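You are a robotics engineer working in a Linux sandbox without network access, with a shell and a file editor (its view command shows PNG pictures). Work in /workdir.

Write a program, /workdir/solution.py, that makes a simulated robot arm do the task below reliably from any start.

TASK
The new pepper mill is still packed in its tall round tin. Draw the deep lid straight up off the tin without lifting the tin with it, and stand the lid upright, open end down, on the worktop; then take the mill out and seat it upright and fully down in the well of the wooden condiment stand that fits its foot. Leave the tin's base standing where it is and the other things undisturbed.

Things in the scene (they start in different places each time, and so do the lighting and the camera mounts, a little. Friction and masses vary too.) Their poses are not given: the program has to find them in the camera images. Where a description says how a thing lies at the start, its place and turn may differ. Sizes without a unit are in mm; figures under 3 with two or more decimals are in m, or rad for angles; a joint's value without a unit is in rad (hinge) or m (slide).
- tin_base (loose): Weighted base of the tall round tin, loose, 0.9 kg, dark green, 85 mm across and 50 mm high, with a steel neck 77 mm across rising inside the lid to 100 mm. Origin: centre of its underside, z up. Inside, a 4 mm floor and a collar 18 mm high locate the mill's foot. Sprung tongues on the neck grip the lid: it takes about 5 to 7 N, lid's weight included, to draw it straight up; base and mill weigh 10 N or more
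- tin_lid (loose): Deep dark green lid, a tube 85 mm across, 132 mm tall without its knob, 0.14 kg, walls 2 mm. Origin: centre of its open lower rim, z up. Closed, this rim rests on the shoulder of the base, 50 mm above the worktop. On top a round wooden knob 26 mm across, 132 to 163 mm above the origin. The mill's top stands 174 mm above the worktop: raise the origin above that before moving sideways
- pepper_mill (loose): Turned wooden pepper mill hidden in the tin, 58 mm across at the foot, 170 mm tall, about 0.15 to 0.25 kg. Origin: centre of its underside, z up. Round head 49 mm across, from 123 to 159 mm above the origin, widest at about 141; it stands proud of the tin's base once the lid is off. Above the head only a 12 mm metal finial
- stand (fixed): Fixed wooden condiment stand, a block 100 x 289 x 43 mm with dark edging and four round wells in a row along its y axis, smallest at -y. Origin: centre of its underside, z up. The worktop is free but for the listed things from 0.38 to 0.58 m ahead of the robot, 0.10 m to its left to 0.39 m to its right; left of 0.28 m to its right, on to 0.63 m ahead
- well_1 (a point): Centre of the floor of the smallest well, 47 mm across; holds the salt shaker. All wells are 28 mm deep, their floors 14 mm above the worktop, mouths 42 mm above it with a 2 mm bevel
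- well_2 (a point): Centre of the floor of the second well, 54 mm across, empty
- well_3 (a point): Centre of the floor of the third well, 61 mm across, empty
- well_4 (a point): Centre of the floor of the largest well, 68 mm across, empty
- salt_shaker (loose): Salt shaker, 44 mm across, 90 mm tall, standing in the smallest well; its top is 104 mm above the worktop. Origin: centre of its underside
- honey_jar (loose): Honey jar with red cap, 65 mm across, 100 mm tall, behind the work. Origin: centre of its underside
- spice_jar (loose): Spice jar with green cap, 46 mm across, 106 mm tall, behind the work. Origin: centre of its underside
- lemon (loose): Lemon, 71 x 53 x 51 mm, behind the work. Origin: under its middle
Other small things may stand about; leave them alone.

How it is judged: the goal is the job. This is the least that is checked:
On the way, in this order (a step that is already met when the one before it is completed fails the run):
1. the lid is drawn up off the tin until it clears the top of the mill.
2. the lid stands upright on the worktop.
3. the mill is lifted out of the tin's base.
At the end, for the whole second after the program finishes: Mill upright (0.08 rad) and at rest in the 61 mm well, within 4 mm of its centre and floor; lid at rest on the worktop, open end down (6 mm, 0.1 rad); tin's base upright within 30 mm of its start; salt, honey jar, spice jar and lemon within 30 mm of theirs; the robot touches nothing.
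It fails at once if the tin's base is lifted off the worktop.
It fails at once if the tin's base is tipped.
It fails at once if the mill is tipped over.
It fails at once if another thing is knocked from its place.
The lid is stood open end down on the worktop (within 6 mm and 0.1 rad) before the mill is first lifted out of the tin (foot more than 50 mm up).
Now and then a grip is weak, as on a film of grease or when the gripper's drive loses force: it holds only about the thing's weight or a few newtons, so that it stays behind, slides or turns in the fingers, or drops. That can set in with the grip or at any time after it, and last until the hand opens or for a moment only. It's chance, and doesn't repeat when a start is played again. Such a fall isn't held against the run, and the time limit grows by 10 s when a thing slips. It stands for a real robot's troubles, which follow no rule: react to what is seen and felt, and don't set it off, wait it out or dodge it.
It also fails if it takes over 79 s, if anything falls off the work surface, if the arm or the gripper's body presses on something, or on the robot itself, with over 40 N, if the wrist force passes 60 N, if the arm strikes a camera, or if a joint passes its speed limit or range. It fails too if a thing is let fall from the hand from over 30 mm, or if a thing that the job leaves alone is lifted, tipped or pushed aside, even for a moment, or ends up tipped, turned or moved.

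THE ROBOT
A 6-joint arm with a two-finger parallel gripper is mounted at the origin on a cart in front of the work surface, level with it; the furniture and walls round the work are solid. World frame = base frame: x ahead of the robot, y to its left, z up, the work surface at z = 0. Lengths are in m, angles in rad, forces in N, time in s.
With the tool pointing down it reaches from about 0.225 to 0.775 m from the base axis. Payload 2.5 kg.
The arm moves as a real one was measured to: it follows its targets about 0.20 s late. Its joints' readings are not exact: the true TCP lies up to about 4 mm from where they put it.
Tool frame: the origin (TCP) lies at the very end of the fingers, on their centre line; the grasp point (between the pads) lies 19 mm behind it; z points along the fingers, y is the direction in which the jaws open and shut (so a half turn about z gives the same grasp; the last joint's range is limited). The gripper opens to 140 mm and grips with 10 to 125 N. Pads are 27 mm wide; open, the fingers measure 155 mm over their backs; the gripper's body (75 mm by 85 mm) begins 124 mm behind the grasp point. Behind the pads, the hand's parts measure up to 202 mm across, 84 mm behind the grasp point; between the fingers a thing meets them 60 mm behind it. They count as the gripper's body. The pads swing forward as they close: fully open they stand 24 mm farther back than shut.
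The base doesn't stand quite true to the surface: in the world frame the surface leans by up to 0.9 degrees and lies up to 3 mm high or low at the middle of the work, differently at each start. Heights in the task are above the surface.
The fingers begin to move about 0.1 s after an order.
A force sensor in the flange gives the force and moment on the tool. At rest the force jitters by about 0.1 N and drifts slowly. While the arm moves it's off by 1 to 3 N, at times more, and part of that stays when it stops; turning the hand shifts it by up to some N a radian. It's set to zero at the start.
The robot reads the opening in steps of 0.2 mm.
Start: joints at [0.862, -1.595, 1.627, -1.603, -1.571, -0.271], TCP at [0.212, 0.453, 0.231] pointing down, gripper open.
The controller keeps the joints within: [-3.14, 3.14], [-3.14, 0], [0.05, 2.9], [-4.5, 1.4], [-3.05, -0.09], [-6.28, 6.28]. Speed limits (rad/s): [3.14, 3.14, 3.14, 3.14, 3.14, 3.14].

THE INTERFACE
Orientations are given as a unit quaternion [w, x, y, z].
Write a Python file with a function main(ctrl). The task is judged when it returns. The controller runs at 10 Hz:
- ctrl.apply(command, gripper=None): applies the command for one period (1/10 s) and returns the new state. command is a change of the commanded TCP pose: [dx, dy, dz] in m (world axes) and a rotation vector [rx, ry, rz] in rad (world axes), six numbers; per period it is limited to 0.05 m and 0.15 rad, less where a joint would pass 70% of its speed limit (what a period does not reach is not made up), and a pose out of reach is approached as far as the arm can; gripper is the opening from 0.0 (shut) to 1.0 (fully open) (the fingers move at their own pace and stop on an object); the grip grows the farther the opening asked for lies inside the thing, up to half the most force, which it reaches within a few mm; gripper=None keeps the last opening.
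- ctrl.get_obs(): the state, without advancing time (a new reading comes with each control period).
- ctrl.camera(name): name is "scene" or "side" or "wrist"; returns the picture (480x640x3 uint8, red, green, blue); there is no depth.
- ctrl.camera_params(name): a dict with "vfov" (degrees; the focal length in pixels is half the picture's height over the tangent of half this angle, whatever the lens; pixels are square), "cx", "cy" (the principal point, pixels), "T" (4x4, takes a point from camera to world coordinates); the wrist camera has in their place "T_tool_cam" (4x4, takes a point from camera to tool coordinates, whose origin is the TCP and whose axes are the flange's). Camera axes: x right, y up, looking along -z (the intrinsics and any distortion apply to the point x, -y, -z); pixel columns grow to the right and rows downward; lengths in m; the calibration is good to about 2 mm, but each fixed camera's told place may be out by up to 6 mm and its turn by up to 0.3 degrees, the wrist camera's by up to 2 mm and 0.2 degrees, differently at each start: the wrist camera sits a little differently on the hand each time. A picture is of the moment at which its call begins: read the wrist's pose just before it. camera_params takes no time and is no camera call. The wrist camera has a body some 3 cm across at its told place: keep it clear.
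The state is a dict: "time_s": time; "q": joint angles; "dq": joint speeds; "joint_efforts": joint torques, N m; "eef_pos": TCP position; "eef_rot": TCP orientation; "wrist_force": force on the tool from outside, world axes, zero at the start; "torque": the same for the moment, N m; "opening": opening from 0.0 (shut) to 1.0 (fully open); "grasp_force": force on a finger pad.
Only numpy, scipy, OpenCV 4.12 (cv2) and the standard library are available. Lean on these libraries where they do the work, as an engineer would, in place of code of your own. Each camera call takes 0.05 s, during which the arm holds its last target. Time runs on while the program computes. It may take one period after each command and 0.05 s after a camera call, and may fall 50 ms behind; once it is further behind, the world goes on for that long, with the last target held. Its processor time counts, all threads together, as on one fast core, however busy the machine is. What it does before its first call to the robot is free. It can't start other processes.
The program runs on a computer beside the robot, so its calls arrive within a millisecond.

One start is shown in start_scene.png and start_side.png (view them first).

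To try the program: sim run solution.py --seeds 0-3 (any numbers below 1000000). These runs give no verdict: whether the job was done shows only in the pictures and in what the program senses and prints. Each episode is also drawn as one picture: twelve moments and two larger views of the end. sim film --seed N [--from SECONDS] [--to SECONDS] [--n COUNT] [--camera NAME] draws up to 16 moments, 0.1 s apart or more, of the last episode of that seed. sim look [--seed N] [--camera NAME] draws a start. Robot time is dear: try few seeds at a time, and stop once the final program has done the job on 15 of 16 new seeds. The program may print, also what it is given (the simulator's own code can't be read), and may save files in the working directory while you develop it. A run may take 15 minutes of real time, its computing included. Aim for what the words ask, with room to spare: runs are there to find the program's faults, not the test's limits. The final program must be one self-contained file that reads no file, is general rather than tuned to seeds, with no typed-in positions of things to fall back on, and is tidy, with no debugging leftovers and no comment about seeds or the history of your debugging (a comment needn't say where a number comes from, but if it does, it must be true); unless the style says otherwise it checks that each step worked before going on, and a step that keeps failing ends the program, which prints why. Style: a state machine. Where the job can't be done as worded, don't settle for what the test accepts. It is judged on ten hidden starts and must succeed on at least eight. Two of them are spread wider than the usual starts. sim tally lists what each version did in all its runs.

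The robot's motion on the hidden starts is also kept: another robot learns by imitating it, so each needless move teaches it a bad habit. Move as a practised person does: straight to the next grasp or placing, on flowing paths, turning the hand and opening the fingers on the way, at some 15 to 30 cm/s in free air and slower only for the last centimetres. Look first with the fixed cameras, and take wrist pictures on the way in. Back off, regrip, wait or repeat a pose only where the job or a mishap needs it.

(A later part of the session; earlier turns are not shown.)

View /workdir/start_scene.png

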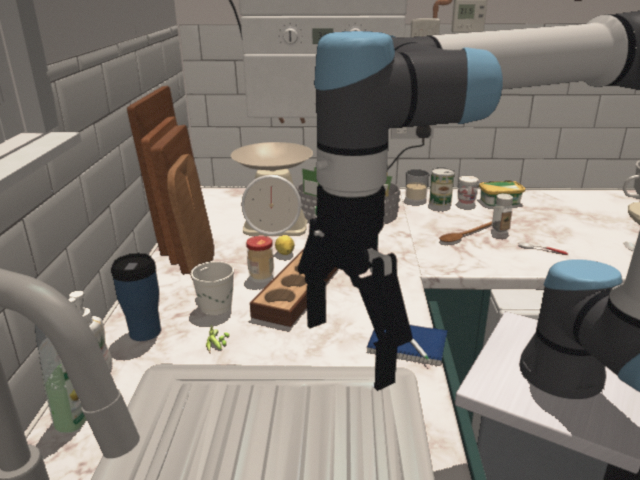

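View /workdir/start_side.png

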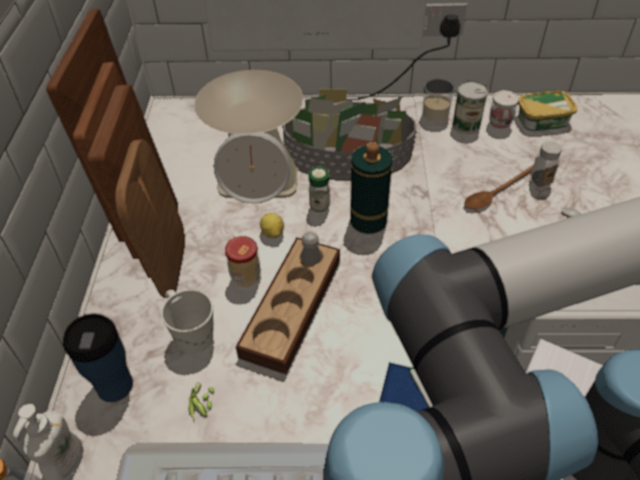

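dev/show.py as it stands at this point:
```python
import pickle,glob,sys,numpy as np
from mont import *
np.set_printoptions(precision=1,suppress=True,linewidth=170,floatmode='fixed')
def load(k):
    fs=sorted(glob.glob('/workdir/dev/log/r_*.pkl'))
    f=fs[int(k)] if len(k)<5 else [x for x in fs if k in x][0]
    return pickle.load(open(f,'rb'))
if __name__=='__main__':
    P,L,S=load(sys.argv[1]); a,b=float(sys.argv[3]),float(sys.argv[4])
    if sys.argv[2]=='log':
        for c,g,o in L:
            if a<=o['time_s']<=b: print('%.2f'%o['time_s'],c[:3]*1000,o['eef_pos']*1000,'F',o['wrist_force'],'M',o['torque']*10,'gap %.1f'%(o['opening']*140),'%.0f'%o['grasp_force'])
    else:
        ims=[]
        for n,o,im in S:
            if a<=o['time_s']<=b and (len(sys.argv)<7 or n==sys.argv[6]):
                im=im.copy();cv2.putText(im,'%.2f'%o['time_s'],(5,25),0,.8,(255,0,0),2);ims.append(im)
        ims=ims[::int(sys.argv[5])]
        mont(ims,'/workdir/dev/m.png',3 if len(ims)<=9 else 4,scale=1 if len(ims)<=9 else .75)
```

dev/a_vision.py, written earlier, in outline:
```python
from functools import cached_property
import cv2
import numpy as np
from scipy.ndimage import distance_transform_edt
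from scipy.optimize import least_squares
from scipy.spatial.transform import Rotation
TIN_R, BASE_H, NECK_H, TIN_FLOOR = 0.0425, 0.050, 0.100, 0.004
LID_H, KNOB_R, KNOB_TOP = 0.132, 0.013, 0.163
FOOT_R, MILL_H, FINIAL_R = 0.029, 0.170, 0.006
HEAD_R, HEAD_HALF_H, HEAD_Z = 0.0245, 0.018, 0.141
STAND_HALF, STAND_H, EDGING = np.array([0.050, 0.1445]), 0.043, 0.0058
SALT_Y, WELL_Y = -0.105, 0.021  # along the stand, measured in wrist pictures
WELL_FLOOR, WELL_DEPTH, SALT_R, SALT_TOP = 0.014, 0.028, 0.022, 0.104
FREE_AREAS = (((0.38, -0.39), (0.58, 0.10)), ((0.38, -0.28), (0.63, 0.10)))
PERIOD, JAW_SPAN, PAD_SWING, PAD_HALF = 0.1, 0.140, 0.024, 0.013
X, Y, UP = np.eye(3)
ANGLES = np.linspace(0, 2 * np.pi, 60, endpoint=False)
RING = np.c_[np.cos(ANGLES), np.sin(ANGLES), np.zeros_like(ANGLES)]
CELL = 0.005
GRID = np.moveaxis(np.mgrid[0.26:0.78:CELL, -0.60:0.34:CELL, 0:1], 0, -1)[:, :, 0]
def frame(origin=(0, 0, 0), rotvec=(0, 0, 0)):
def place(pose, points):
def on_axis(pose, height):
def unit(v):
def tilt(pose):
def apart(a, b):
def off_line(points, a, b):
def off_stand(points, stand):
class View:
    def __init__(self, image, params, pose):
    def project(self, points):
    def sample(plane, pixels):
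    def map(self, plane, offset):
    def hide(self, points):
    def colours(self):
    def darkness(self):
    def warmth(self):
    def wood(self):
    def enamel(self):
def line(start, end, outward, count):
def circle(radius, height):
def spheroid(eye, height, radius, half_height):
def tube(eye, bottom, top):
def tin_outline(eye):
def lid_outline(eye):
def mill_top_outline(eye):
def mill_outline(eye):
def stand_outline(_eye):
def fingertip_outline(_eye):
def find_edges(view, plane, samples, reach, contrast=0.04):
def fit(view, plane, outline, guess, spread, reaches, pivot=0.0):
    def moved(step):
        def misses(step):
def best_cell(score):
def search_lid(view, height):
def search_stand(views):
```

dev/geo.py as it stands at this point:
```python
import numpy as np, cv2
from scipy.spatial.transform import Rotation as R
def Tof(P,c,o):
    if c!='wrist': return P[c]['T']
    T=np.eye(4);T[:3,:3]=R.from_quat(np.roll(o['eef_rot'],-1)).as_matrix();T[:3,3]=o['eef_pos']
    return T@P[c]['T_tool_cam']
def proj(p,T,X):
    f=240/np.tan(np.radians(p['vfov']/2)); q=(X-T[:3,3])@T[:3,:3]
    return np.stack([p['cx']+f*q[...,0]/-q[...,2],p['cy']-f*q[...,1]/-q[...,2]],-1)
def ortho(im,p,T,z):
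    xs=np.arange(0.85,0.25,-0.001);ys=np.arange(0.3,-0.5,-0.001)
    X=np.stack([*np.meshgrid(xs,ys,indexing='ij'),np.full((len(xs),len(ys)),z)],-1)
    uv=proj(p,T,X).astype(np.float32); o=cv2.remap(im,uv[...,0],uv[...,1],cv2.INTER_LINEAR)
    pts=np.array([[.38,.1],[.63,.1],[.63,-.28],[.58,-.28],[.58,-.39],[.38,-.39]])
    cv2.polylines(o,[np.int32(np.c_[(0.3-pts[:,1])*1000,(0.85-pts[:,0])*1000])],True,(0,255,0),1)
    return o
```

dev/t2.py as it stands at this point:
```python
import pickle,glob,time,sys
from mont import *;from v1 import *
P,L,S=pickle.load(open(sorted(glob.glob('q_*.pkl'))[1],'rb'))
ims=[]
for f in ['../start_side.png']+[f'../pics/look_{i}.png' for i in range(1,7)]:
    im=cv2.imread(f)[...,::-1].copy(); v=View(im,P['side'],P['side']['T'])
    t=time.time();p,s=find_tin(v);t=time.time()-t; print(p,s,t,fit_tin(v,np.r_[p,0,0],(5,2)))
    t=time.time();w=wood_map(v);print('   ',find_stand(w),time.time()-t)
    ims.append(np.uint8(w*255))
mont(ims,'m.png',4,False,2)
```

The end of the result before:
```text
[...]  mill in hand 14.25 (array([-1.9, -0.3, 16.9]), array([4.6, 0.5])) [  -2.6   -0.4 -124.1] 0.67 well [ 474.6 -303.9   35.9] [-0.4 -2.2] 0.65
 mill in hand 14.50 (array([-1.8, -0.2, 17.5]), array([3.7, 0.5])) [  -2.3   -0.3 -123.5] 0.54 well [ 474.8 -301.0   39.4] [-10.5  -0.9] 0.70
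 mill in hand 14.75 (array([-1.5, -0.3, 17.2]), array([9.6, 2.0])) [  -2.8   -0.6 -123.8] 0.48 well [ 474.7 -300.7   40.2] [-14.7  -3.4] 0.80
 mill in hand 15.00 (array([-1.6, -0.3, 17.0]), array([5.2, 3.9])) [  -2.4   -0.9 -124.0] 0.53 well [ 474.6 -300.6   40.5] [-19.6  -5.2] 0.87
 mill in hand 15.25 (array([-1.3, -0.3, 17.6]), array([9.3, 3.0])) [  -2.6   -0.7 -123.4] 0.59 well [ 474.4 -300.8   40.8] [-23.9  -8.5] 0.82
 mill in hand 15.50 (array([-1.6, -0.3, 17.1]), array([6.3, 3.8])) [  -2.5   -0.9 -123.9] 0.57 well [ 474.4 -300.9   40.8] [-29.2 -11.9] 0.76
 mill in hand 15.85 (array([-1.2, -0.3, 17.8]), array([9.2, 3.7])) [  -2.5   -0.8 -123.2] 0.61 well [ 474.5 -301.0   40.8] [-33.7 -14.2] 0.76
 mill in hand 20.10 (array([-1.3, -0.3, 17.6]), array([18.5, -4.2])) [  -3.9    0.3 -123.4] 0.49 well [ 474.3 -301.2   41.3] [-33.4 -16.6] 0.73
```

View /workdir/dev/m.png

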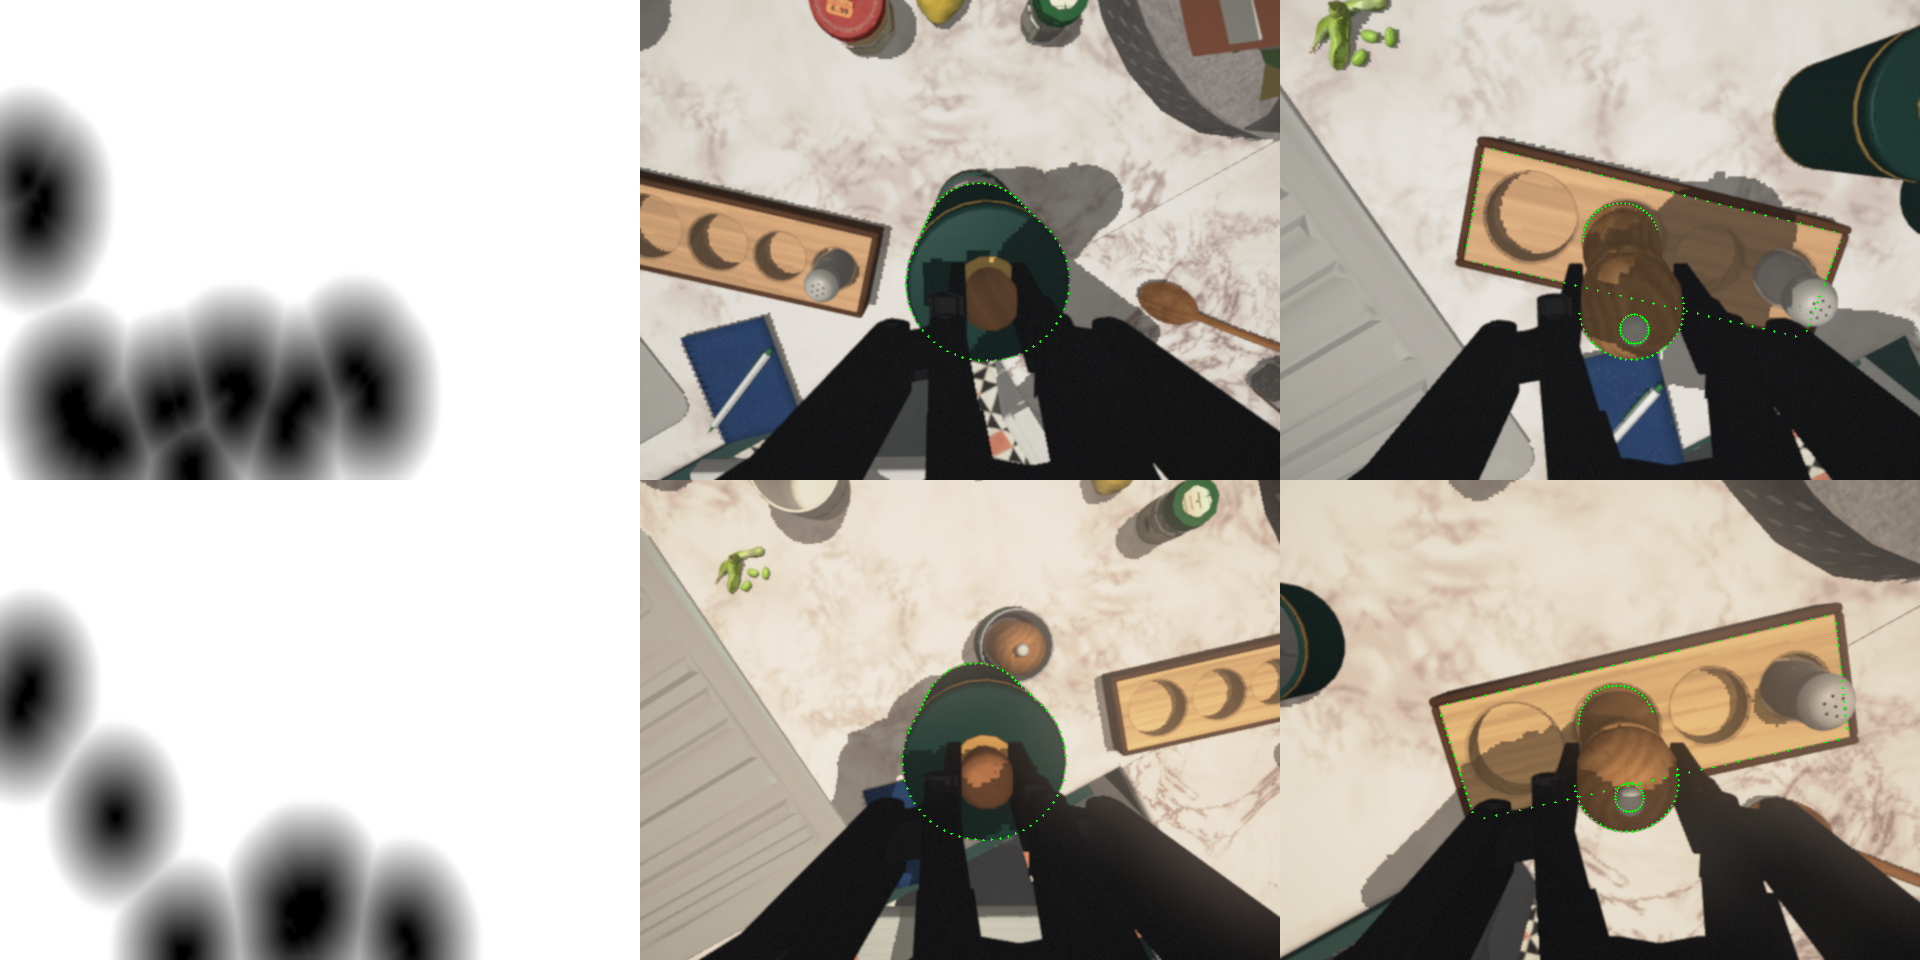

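```bash
cd /workdir/dev; python3 - <<'E'
from show import *;from a_vision import *;from geo import Tof
for f in ['../start_side.png']+[f'../pics/look_{i}.png' for i in range(1,7)]:
    P,L,S=load('1') if 'P' not in dir() else (P,0,0)
    im=cv2.imread(f)[...,::-1].copy(); v=View(im,P['side'],P['side']['T'])
    r,g,b=(p+.05 for p in v.colours)
    o=im.copy()
    o[(r>2.0*g)]=(255,0,255);o[(r>2.3*g)]=(255,0,0);o[(g>1.3*r)&(g>1.25*b)]=(0,255,0);o[(g>.88*r)&(g>1.8*b)]=(0,0,255)
    globals().setdefault('ims',[]).append(o[120:400,150:520])
mont(ims,'m.png',4,scale=1.25)
E
cat > b_arm.py <<'E'


# ---------------------------------------------------------------- the arm

SPEED, CREEP, ACCELERATION, CORNERING = 0.28, 0.012, 0.8, 1.3
CONTACT_FORCE, BUMP_FORCE = 3.5, 18.0


class Failure(Exception):
    """The job cannot go on."""


def rounded(corners, cuts):
    """A densely sampled path through `corners`; each inner one is rounded over its (in, out) lengths."""
    t = np.linspace(0, 1, 25)[:, None]
    parts, last = [], corners[0]
    for a, b, c, (cut_in, cut_out) in zip(corners, corners[1:], corners[2:], cuts):
        enter = b + unit(a - b) * min(cut_in, np.linalg.norm(last - b))
        leave = b + unit(c - b) * min(cut_out, np.linalg.norm(c - b))
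        parts += [last + t * (enter - last), (1 - t) ** 2 * enter + 2 * t * (1 - t) * b + t ** 2 * leave]
        last = leave
    return np.vstack([part[:-1] for part in parts] + [last + t * (corners[-1] - last)])


def arch(start, goal, height, rise, drop):
    """Straight up, over at `height` and straight down; the bends take `rise` and `drop` of the height."""
    run = min(apart(start, goal) / 2, 0.07)
    return rounded([start, np.r_[start[:2], height], np.r_[goal[:2], height], goal], [(rise, run), (run, drop)])


def timetable(path, limits, end_speed):
    """The time at each point of a path taken from rest, within the speed and acceleration limits."""
    steps = np.diff(path, axis=0)
    lengths = np.linalg.norm(steps, axis=1)
    real = np.flatnonzero(lengths > 1e-6)
    bends = np.linalg.norm(np.diff(unit(steps[real]), axis=0), axis=1) + 1e-9
    squared = np.broadcast_to(limits, len(path)) ** 2.0
    spans = np.maximum((lengths[real[1:]] + lengths[real[:-1]]) / 2, 0.001)
    squared[real[1:]] = np.minimum(squared[real[1:]], CORNERING * spans / bends)
    squared[0], squared[-1] = 0, end_speed ** 2
    gain = 2 * ACCELERATION * np.r_[0, np.cumsum(lengths)]
    squared = np.minimum(gain + np.minimum.accumulate(squared - gain),
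                         np.minimum.accumulate((squared + gain)[::-1])[::-1] - gain)
    speeds = np.sqrt(np.maximum(squared, 1e-6))
    return np.r_[0, np.cumsum(2 * lengths / (speeds[1:] + speeds[:-1]) + 1e-9)]


def turn_between(a, b):
    """The rotation vector, in world axes, that takes pose a's axes to pose b's."""
    return Rotation.from_matrix(b[:3, :3] @ a[:3, :3].T).as_rotvec()


def turned(pose, rotvec, origin):
    result = frame(rotvec=rotvec) @ pose
    result[:3, 3] = origin
    return result


class Arm:
    """Keeps the commanded pose, takes pictures and moves along timed paths."""

    def __init__(self, ctrl):
        self.ctrl, self.obs = ctrl, ctrl.get_obs()
        self.target = self.pose
        self.mount = ctrl.camera_params("wrist")["T_tool_cam"]
        self.zero = self.obs["wrist_force"]
        self.clock = 0.0

    @property
    def pose(self):
        return frame(self.obs["eef_pos"], Rotation.from_quat(np.roll(self.obs["eef_rot"], -1)).as_rotvec())

    @property
    def position(self):
        """The commanded place of the TCP."""
        return self.target[:3, 3].copy()

    @property
    def gap(self):
        return self.obs["opening"] * JAW_SPAN

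    @property
    def force(self):
        return self.obs["wrist_force"] - self.zero

    def step(self, target=None, gap=None):
        target = self.target if target is None else target
        command = np.r_[target[:3, 3] - self.position, turn_between(self.target, target)]
        self.obs = self.ctrl.apply(command, None if gap is None else gap / JAW_SPAN)
        self.target, self.clock = target, self.obs["time_s"]

    def nudge(self, shift):
        self.step(frame(shift) @ self.target)

    def halt(self):
        """Drop what the arm still lags behind its target."""
        self.step(self.pose)

    def look(self, name):
        params = self.ctrl.camera_params(name)
        view = View(self.ctrl.camera(name), params, self.pose @ self.mount if name == "wrist" else params["T"])
        self.clock += 0.05
        return view

    def look_past_fingers(self):
        view = self.look("wrist")
        inner, tip = self.gap / 2 - 0.001, 0.002 - PAD_SWING * (self.gap / JAW_SPAN) ** 2
        finger = np.array([[x, inner + y, tip + z] for x in (-0.016, 0.016)
                           for y, z in ((0, 0), (0.012, 0), (-0.004, -0.10), (0.050, -0.06), (0.060, -0.13))])
        for side in (-1, 1):
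            view.hide(place(self.pose, finger * [1, side, 1]))
        return view

    def calibrate_wrist_camera(self):
        """Correct the camera's told place by where it sees the fully open fingertips."""
        view = View(self.ctrl.camera("wrist"), self.ctrl.camera_params("wrist"), self.mount)
        seen, match = fit(view, view.darkness, fingertip_outline, frame(),
                          [0.003, 0.003, 0.003, 1e-4, 1e-4, 0.004], (12, 4, 2))
        if match > 0.6:
            self.mount = np.linalg.inv(seen) @ self.mount

    def glide(self, route, gap=None, limit=lambda path: SPEED, end_speed=0.0, turning=(0.0, 0.85)):
        """Follow a route, yielding the distance left after each period.

        `route()` gives the path and the final pose; it is asked every period, so that new
        measurements bend the path smoothly. The hand turns over the `turning` shares of the way.
        `gap(distance left)` is the opening to order.
        """
        path, goal = route()
        start = self.target
        turn = turn_between(start, goal)
        travelled = np.r_[0, np.cumsum(np.linalg.norm(np.diff(path, axis=0), axis=1))]
        times = timetable(path, limit(path), end_speed)
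        turning_time = np.diff(np.interp(np.multiply(turning, travelled[-1]), travelled, times))[0]
        times *= max(1.0, np.linalg.norm(turn) / (0.8 * max(turning_time, PERIOD)))
        begin, end = np.interp(np.multiply(turning, travelled[-1]), travelled, times)
        elapsed = 0.0
        self.clock = began = max(self.clock, self.ctrl.get_obs()["time_s"])
        while elapsed < times[-1]:
            elapsed = min(self.clock - began + PERIOD, elapsed + 1.5 * PERIOD)
            new_path, goal = route()
            blend = 0.5 if elapsed < times[-1] else 1.0
            path = path + blend * (new_path - path)
            turn = turn + blend * (turn_between(start, goal) - turn)
            share = np.clip((elapsed - begin) / max(end - begin, 1e-6), 0, 1)
            left = travelled[-1] - np.interp(elapsed, times, travelled)
            self.step(turned(start, turn * share ** 2 * (3 - 2 * share),
                             [np.interp(elapsed, times, axis) for axis in path.T]),
                      gap(left) if gap else None)
            yield left

    def move(self, goal, **options):
        """Go straight to a pose."""
        path = rounded([self.position, goal[:3, 3]], [])
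        for _ in self.glide(lambda: (path, goal), **options):
            pass

    def grip(self, width):
        """Close gently while the arm comes to rest; tell whether the pads hold something of this width."""
        self.step(gap=width + 0.010)
        self.step(gap=width + 0.004)
        self.zero = self.obs["wrist_force"]
        self.step(gap=width - 0.002)
        self.step(gap=width - 0.015)
        self.step()
        return self.holds(width)

    def holds(self, width):
        return width - 0.008 < self.gap < width + 0.005

    def release(self, gap):
        self.step(gap=gap)
        self.step()

    def press_down(self, floor, speed=lambda height: CREEP):
        """Lower until something pushes back or the target reaches `floor`; return the force felt, if any."""
        readings = [self.force]
        while self.position[2] > floor:
            self.nudge(-speed(self.position[2]) * PERIOD * UP)
            felt = self.force - np.median(readings[-8:], axis=0)
            if felt[2] > CONTACT_FORCE:
                self.step(turned(self.target, (0, 0, 0), np.r_[self.position[:2], self.obs["eef_pos"][2] + 0.0007]))
                return felt
            readings.append(self.force)
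        return None
E
cat > c_job.py <<'E'


# ---------------------------------------------------------------- the job

class Thing:
    """The lid or the mill: how to see and grip it, where it is, and how it sits in the hand."""

    def __init__(self, name, outline, plane, width, pivot, overlap, top, radius):
        self.name, self.outline, self.plane = name, outline, plane
        self.width, self.pivot, self.overlap, self.top, self.radius = width, pivot, overlap, top, radius
        self.open_gap = width + 0.026
        self.pose = self.hold = self.first_hold = None

    def fit(self, view, guess, spread, reaches, outline=None):
        return fit(view, getattr(view, self.plane), outline or self.outline, guess, spread, reaches, self.pivot)

    @property
    def slid(self):
        """How far it has moved in the fingers since it was gripped."""
        return np.linalg.norm(on_axis(self.hold, self.pivot) - on_axis(self.first_hold, self.pivot))


HAND_DOWN = frame(rotvec=np.pi * X)  # camera side away from the robot, jaws along the work


class Job:
    """The state machine. Each state does one step, checks it, and returns the next state."""

    def __init__(self, ctrl):
        self.arm = Arm(ctrl)
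        self.lid = Thing("lid", lid_outline, "darkness", 2 * KNOB_R, 0.147, 0.010, KNOB_TOP, TIN_R)
        self.mill = Thing("mill", mill_outline, "warmth", 2 * HEAD_R, HEAD_Z, 0.019, MILL_H, FOOT_R)
        self.tin = self.stand = self.spot = self.start_view = None
        self.views = []
        self.well_seen = False

    # ---- helpers

    def surface(self, point):
        """The worktop under a point, from the height and lean of the tin standing on it."""
        normal = self.tin[:3, 2]
        return np.r_[point[:2], self.tin[2, 3] - (point - self.tin[:3, 3])[:2] @ normal[:2] / normal[2]]

    @property
    def well(self):
        return place(self.stand, WELL_Y * Y + WELL_FLOOR * UP)

    @staticmethod
    def grasp(thing):
        return turned(HAND_DOWN, (0, 0, 0), on_axis(thing.pose, thing.pivot) - thing.overlap * UP)

    def hand_for(self, thing, origin):
        """The hand's pose that stands the held thing upright at `origin`."""
        axis = (HAND_DOWN @ thing.hold)[:3, 2]
        upright = Rotation.align_vectors(self.tin[:3, 2], axis)[0].as_rotvec()
        hand = turned(HAND_DOWN, upright, (0, 0, 0))
        return frame(origin - place(hand, thing.hold[:3, 3])) @ hand

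    def take_hold(self, thing):
        if not self.arm.grip(thing.width):
            print(f"The fingers closed to {self.arm.gap * 1000:.0f} mm, not on the {thing.name}.")
            return False
        hold = np.linalg.inv(self.arm.pose) @ thing.pose
        thing.first_hold = thing.hold = frame(-on_axis(hold, thing.pivot) * Y) @ hold
        return True

    def track(self, thing):
        """Measure how the thing sits in the hand; return the picture with the thing masked out."""
        view, hand = self.arm.look_past_fingers(), self.arm.pose
        pose, match = thing.fit(view, hand @ thing.hold, [0.001, 0.001, 0.010, 0.01, 0.05, 1e-4], (12, 4, 2))
        if match > 0.4:
            thing.hold = np.linalg.inv(hand) @ pose
        thing.pose = hand @ thing.hold
        DBG("track", thing.name, match, on_axis(thing.hold, thing.pivot), thing.hold[:3, 3], thing.hold[:2, 2], thing.slid)
        view.hide(place(thing.pose, np.vstack([thing.radius * RING + z * UP for z in (0, thing.pivot)])))
        return view

    def measure_stand(self, view, reaches):
        yaw = np.arctan2(self.stand[1, 0], self.stand[0, 0])
        guess = turned(self.tin, (0, 0, 0), self.surface(self.stand[:3, 3]))
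        guess = guess @ frame(rotvec=(yaw - np.arctan2(guess[1, 0], guess[0, 0])) * UP)
        return fit(view, view.colours[0], stand_outline, guess, [0.02, 0.02, 0.002, 0.001, 0.001, 0.1], reaches, STAND_H)

    def choose_spot(self, room):
        """The nearest place for the lid that keeps clear of everything, and of the mill's way if it can."""
        free = np.zeros(GRID.shape[:2], bool)
        for low, high in FREE_AREAS:
            free |= np.all((GRID[..., :2] >= low) & (GRID[..., :2] <= high), axis=-1)
        tin = self.tin[:3, 3]
        margins = [(distance_transform_edt(free) * CELL - TIN_R - CELL, 0.005),
                   (off_stand(GRID, self.stand) - TIN_R - 0.012, 0.020),
                   (room - TIN_R - 0.015, 0.020),
                   (apart(GRID, tin) - 0.115, 0.020),
                   (apart(GRID, self.well) - 0.115, 0.020)]
        cost = apart(GRID, tin) + 8 * np.maximum(0.105 - off_line(GRID, tin, self.well), 0)
        for margin, wanted in margins:
            cost += np.where(margin < 0, np.inf, 6 * np.maximum(wanted - margin, 0))
        spot, score = best_cell(-cost)
        if np.isinf(score):
            raise Failure("there is no free place for the lid")
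        return self.surface(spot)

    # ---- states

    def locate(self):
        self.arm.calibrate_wrist_camera()
        self.start_view = self.arm.look("side")
        self.lid.pose, score = search_lid(self.start_view, BASE_H)
        DBG("tin", self.lid.pose[:3, 3], score, self.arm.mount[:3, 3])
        return self.reach_lid if score > 0.65 else self.survey

    def reach_lid(self):
        arm, lid, start = self.arm, self.lid, self.arm.position
        seen = False

        def route():
            goal = self.grasp(lid)
            end = goal[:3, 3]
            return rounded([start, end + 0.115 * UP, end], [(0.13, 0.075)]), goal

        def gap(left):
            return 0.070 if left > 0.03 else lid.open_gap

        for count, left in enumerate(arm.glide(route, gap)):
            if 0.02 < left < 0.24 and count % 2:
                view = arm.look_past_fingers()
                pose, match = lid.fit(view, lid.pose, [0.01, 0.01, 0.005, 0.01, 0.01, 1e-4],
                                      (6, 2) if seen else (24, 8, 3), tin_outline)
                DBG("lid", left, match, on_axis(pose, lid.pivot), pose[:2, 2])
                self.views.append(view)
                if match > 0.6:
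                    lid.pose, seen = pose, True
        if not seen:
            raise Failure("the wrist camera did not find the tin where the side camera put it")
        self.tin = lid.pose @ frame(-BASE_H * UP)
        self.mill.pose = self.tin @ frame(TIN_FLOOR * UP)
        return self.plan

    def plan(self):
        """Find the stand and a place for the lid while the arm settles at the knob."""
        side = self.arm.look("side")
        self.stand, score = search_stand([side, self.start_view, *self.views[:2]])
        DBG("stand", self.stand[:3, 3], self.stand[1, :2], score)
        if score < 0.6:
            raise Failure("the stand is not to be seen")
        self.arm.step(gap=self.lid.width + 0.016)
        pose, match = max((self.measure_stand(view, (16, 5, 2)) for view in self.views[:2]), key=lambda pair: pair[1])
        if match > 0.4:
            self.stand = pose
        self.spot = self.choose_spot(np.minimum(room_from_groceries(side), room_from_groceries(self.start_view)))
        DBG("well", self.well, match, "spot", self.spot)
        return self.grip_lid

    def grip_lid(self):
        return self.carry_lid if self.take_hold(self.lid) else self.lost

    def lost(self):
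        self.arm.halt()
        for _ in range(4):
            for _ in range(2): self.arm.step()
            for c in ("wrist", "side", "scene"): self.arm.look(c)
        raise Failure("lost")

    survey = lost

    def carry_lid(self):
        arm, lid, start = self.arm, self.lid, self.arm.position
        neck_top = self.tin[2, 3] + NECK_H
        clear = self.tin[2, 3] + TIN_FLOOR + MILL_H + 0.010

        def route():
            goal = self.hand_for(lid, self.spot + 0.004 * UP)
            return arch(start, goal[:3, 3], clear + lid.hold[2, 3] + 0.025, 0.025, 0.09), goal

        def limit(path):
            drawing = (path[:, 2] - lid.hold[2, 3] < neck_top + 0.005) & (apart(path, start) < 0.001)
            return np.where(drawing, 0.09, SPEED)

        for count, left in enumerate(arm.glide(route, limit=limit, end_speed=CREEP, turning=(0.55, 0.95))):
            if not arm.holds(lid.width):
                DBG("LOST")
                return self.lost
            if count % 3 == 2 and left > 0.01:
                self.track(lid)
        return self.set_lid

    def set_lid(self):
        arm, lid = self.arm, self.lid
        expected = self.hand_for(lid, self.spot)[2, 3]
        felt = arm.press_down(expected - 0.008)
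        DBG("lid down", felt, arm.obs["eef_pos"][2] - expected)
        lid.pose = arm.pose @ lid.hold
        arm.release(self.mill.open_gap)
        return self.reach_mill

    def reach_mill(self):
        arm, mill, lid, start = self.arm, self.mill, self.lid, self.arm.position
        seen = stands = False

        def route():
            goal = self.grasp(mill)
            return arch(start, goal[:3, 3], mill.pose[2, 3] + MILL_H + 0.032, 0.030, 0.045), goal

        guess = mill.pose
        for count, left in enumerate(arm.glide(route, lambda left: mill.open_gap)):
            if count % 2 == 0 or left < 0.01:
                continue
            if not stands and arm.obs["eef_pos"][2] > start[2] + 0.012:
                pose, match = lid.fit(arm.look_past_fingers(), lid.pose, [0.005, 0.005, 0.003, 0.02, 0.02, 1e-4], (10, 4, 2))
                DBG("lid stands", match, pose[:3, 3], pose[:2, 2])
                stands = match > 0.5 and tilt(pose) < 0.08
            elif left < 0.15:
                pose, match = mill.fit(arm.look_past_fingers(), guess, [0.005, 0.005, 0.001, 0.005, 0.005, 1e-4], (14, 4, 2), mill_top_outline)
                DBG("mill", left, match, on_axis(pose, HEAD_Z), on_axis(guess, HEAD_Z))
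                if match > 0.5:
                    mill.pose, seen = pose, True
        DBG(stands, seen)
        return self.grip_mill

    def grip_mill(self):
        self.arm.step()
        return self.carry_mill if self.take_hold(self.mill) else self.lost

    def carry_mill(self):
        arm, mill, start = self.arm, self.mill, self.arm.position
        clear = self.tin[2, 3] + NECK_H + 0.008
        if off_line(self.lid.pose[:3, 3], start, self.well) < TIN_R + FOOT_R + 0.015:
            clear = self.lid.pose[2, 3] + KNOB_TOP

        def route():
            goal = self.hand_for(mill, self.well + (WELL_DEPTH + 0.004) * UP)
            return arch(start, goal[:3, 3], clear + mill.hold[2, 3] + 0.025, 0.025, 0.06), goal

        for count, left in enumerate(arm.glide(route, end_speed=CREEP, turning=(0.4, 0.9))):
            if not arm.holds(mill.width):
                DBG("LOST")
                return self.lost
            if count % 2 and count > 3 and left > 0.005:
                view = self.track(mill)
                if apart(arm.obs["eef_pos"], self.well) < 0.10:
                    pose, match = self.measure_stand(view, (6, 2) if self.well_seen else (14, 5, 2))
                    if match > 0.6:
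                        self.stand, self.well_seen = pose, True
                    DBG("well", left, match, self.well)
        return self.seat_mill

    def seat_mill(self):
        arm, mill = self.arm, self.mill
        seated = self.hand_for(mill, self.well)[2, 3]

        def speed(height):
            return 0.04 if 0.006 < height - seated < WELL_DEPTH - 0.005 else CREEP

        felt = arm.press_down(seated - 0.008, speed)
        DBG("mill down", felt, arm.obs["eef_pos"][2] - seated)
        mill.pose = arm.pose @ mill.hold
        arm.release(mill.open_gap)
        return self.withdraw

    def withdraw(self):
        arm, mill = self.arm, self.mill
        arm.move(frame(0.075 * UP) @ arm.target)
        view = arm.look_past_fingers()
        pose, match = mill.fit(view, mill.pose, [0.005, 0.005, 0.003, 0.02, 0.02, 1e-4], (10, 4, 2))
        DBG("end", match, pose[:3, 3] - self.well, pose[:2, 2], on_axis(pose, HEAD_Z) - self.well)
        return None


def main(ctrl):
    job = Job(ctrl)
    state = job.locate
    try:
        while state:
            state = state()
    except Failure as failure:
        print(f"Stopped: {failure}.")
E
cat >> rec.py <<'E'
    

_T=[None]
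def DBG(*a):
    def f(x):
        if isinstance(x,np.ndarray): return '['+' '.join('%.1f'%(v*1000) for v in x.ravel())+']'
        if isinstance(x,(float,np.floating)): return '%.4f'%x
        return str(x)
    print('%.1f'%_T[0].get_obs()['time_s'],*map(f,a))
E
sed -i 's/    r=Rec()/    r=Rec(); _T[0]=ctrl/' rec.py; cd ..; cat dev/a_vision.py dev/b_arm.py dev/c_job.py dev/rec.py > dev/run.py; sim run dev/run.py --seeds 2-3
```

View /workdir/dev/m.png

```text
seed 2: ran (14.35 s)
  peaks (forces smoothed over 0.04 s; joint_speed as a share of its limit): {'wrist_N': 58.16, 'joint_speed': 0.25}
  printed:
    0.1 tin [475.0 -195.0 50.0] 0.8684 [71.1 -12.9 -222.8]
    2.4 lid 0.2100 0.6447 [476.9 -220.5 191.7] [-8.3 0.1]
    2.6 lid 0.1400 1.0000 [476.4 -220.4 189.9] [-10.5 0.8]
    2.9 lid 0.0718 0.8684 [475.6 -221.0 187.5] [-9.5 -8.3]
    3.3 stand [480.0 60.0 0.0] [-207.9 978.1] 0.9537
    3.4 well [482.5 70.2 10.9] 1.0000 spot [530.0 -345.0 -10.0]
    4.2 track lid 0.4474 [-0.5 0.5 -9.9] [4.4 -1.5 137.0] [-33.5 13.7] 0.0043
    4.6 track lid 0.3026 [-0.5 0.5 -9.9] [4.4 -1.5 137.0] [-33.5 13.7] 0.0043
    5.0 track lid 0.3421 [-0.5 0.5 -9.9] [4.4 -1.5 137.0] [-33.5 13.7] 0.0043
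    5.3 track lid 0.2632 [-0.5 0.5 -9.9] [4.4 -1.5 137.0] [-33.5 13.7] 0.0043
    5.7 track lid 0.5526 [0.0 0.3 -8.7] [-0.3 0.6 138.3] [2.0 -1.5] 0.0031
    6.0 track lid 0.5658 [0.1 0.2 -8.8] [-0.2 0.5 138.2] [1.8 -1.8] 0.0033
    6.8 lid down [-1526.2 2991.9 13469.7] 0.0037
    7.5 lid stands 0.8684 [529.0 -341.4 -5.5] [-7.5 -6.3]
    7.7 mill 0.1266 0.0000 [476.1 -220.6 135.5] [476.1 -220.6 135.5]
    8.0 mill 0.0611 0.0000 [476.1 -220.6 135.5] [476.1 -220.6 135.5]
    8.2 mill 0.0102 0.7258 [476.4 -219.8 135.7] [476.1 -220.6 135.5]
    8.4 True True
    9.7 track mill 0.6000 [0.8 0.4 -16.4] [-0.5 -2.7 124.5] [9.1 22.4] 0.0021
    9.9 track mill 0.6222 [1.0 0.5 -17.2] [-0.5 -2.8 123.7] [10.6 23.0] 0.0013
    10.2 track mill 0.6000 [1.2 0.5 -17.6] [-0.8 -2.9 123.3] [14.0 24.3] 0.0010
    10.4 track mill 0.5889 [1.0 0.6 -16.6] [-0.5 -2.9 124.3] [10.2 25.4] 0.0020
    10.7 track mill 0.6000 [0.5 0.7 -15.3] [-1.2 -3.0 125.6] [12.1 26.1] 0.0033
    10.7 well 0.0907 0.6413 [480.8 74.4 7.2]
    10.9 track mill 0.5556 [0.8 0.4 -16.9] [-1.0 -3.0 124.1] [13.1 24.2] 0.0016
    10.9 well 0.0279 0.6196 [480.6 71.6 11.1]
    12.1 mill down [273.8 -445.1 5443.2] 0.0220
    13.1 end 0.4667 [0.4 -1.5 19.6] [16.6 -5.2] [2.7 -2.2 160.6]
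    dev/log/r_214434929.pkl
seed 3: ran (14.85 s)
  peaks (forces smoothed over 0.04 s; joint_speed as a share of its limit): {'wrist_N': 36.28, 'joint_speed': 0.28}
  printed:
    0.1 tin [510.0 20.0 50.0] 0.9677 [69.7 -12.3 -221.7]
    1.8 lid 0.2041 0.8421 [510.7 25.1 188.8] [-20.2 -5.0]
    2.0 lid 0.1341 0.9737 [510.5 25.0 188.6] [-20.4 -9.2]
    2.2 lid 0.0669 0.9474 [510.0 25.6 188.7] [-20.5 -9.0]
    2.7 stand [525.0 -230.0 0.0] [0.0 1000.0] 0.9112
    2.8 well [525.0 -209.0 14.0] 0.3913 spot [425.0 -60.0 -10.9]
    3.6 track lid 0.3816 [-1.2 0.0 -7.7] [1.0 -1.6 139.3] [-15.0 10.8] 0.0000
    4.0 track lid 0.3553 [-1.2 0.0 -7.7] [1.0 -1.6 139.3] [-15.0 10.8] 0.0000
    4.3 track lid 0.5526 [-0.6 0.1 -8.9] [0.5 -0.8 138.1] [-7.0 6.3] 0.0013
    4.7 track lid 0.5921 [-0.4 0.0 -9.2] [0.5 -0.6 137.8] [-6.2 4.4] 0.0017
    5.0 track lid 0.5263 [-0.4 0.0 -9.5] [0.7 -0.8 137.5] [-7.8 5.4] 0.0020
    5.4 track lid 0.4737 [-0.2 -0.3 -9.6] [0.7 -0.7 137.4] [-6.0 2.7] 0.0022
    6.3 lid down [-4197.9 5813.6 29560.3] 0.0024
    7.0 lid stands 0.8947 [425.1 -59.9 -8.6] [-18.1 -6.1]
    7.2 mill 0.1217 0.6935 [512.9 29.9 136.6] [511.0 26.0 136.7]
    7.5 mill 0.0579 0.9516 [512.1 29.2 137.4] [511.0 26.0 136.7]
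    7.8 True True
    9.1 track mill 0.5222 [-1.7 0.2 -16.0] [0.5 2.4 124.9] [-15.2 -16.0] 0.0027
    9.3 track mill 0.6333 [-2.5 0.3 -14.1] [0.4 2.6 126.8] [-20.7 -16.8] 0.0048
    9.6 track mill 0.5667 [-2.1 0.6 -17.0] [0.4 2.4 124.0] [-18.2 -13.3] 0.0023
    9.8 track mill 0.5667 [-2.4 -0.3 -16.2] [0.4 2.6 124.7] [-19.7 -20.1] 0.0030
    10.1 track mill 0.5556 [-2.7 0.4 -14.0] [0.2 2.5 126.9] [-20.7 -15.4] 0.0050
    10.1 well 0.0435 0.7283 [527.0 -210.9 6.8]
    12.6 mill down [-656.8 1312.5 8135.5] -0.0052
    13.6 end 0.6333 [-2.1 -0.2 -5.3] [4.2 15.9] [-1.5 2.1 135.7]
    dev/log/r_214419585.pkl
seed 2 drawn, picture: /workdir/pics/film_7_2.png
seed 3 drawn, picture: /workdir/pics/film_7_3.png
2 run
```

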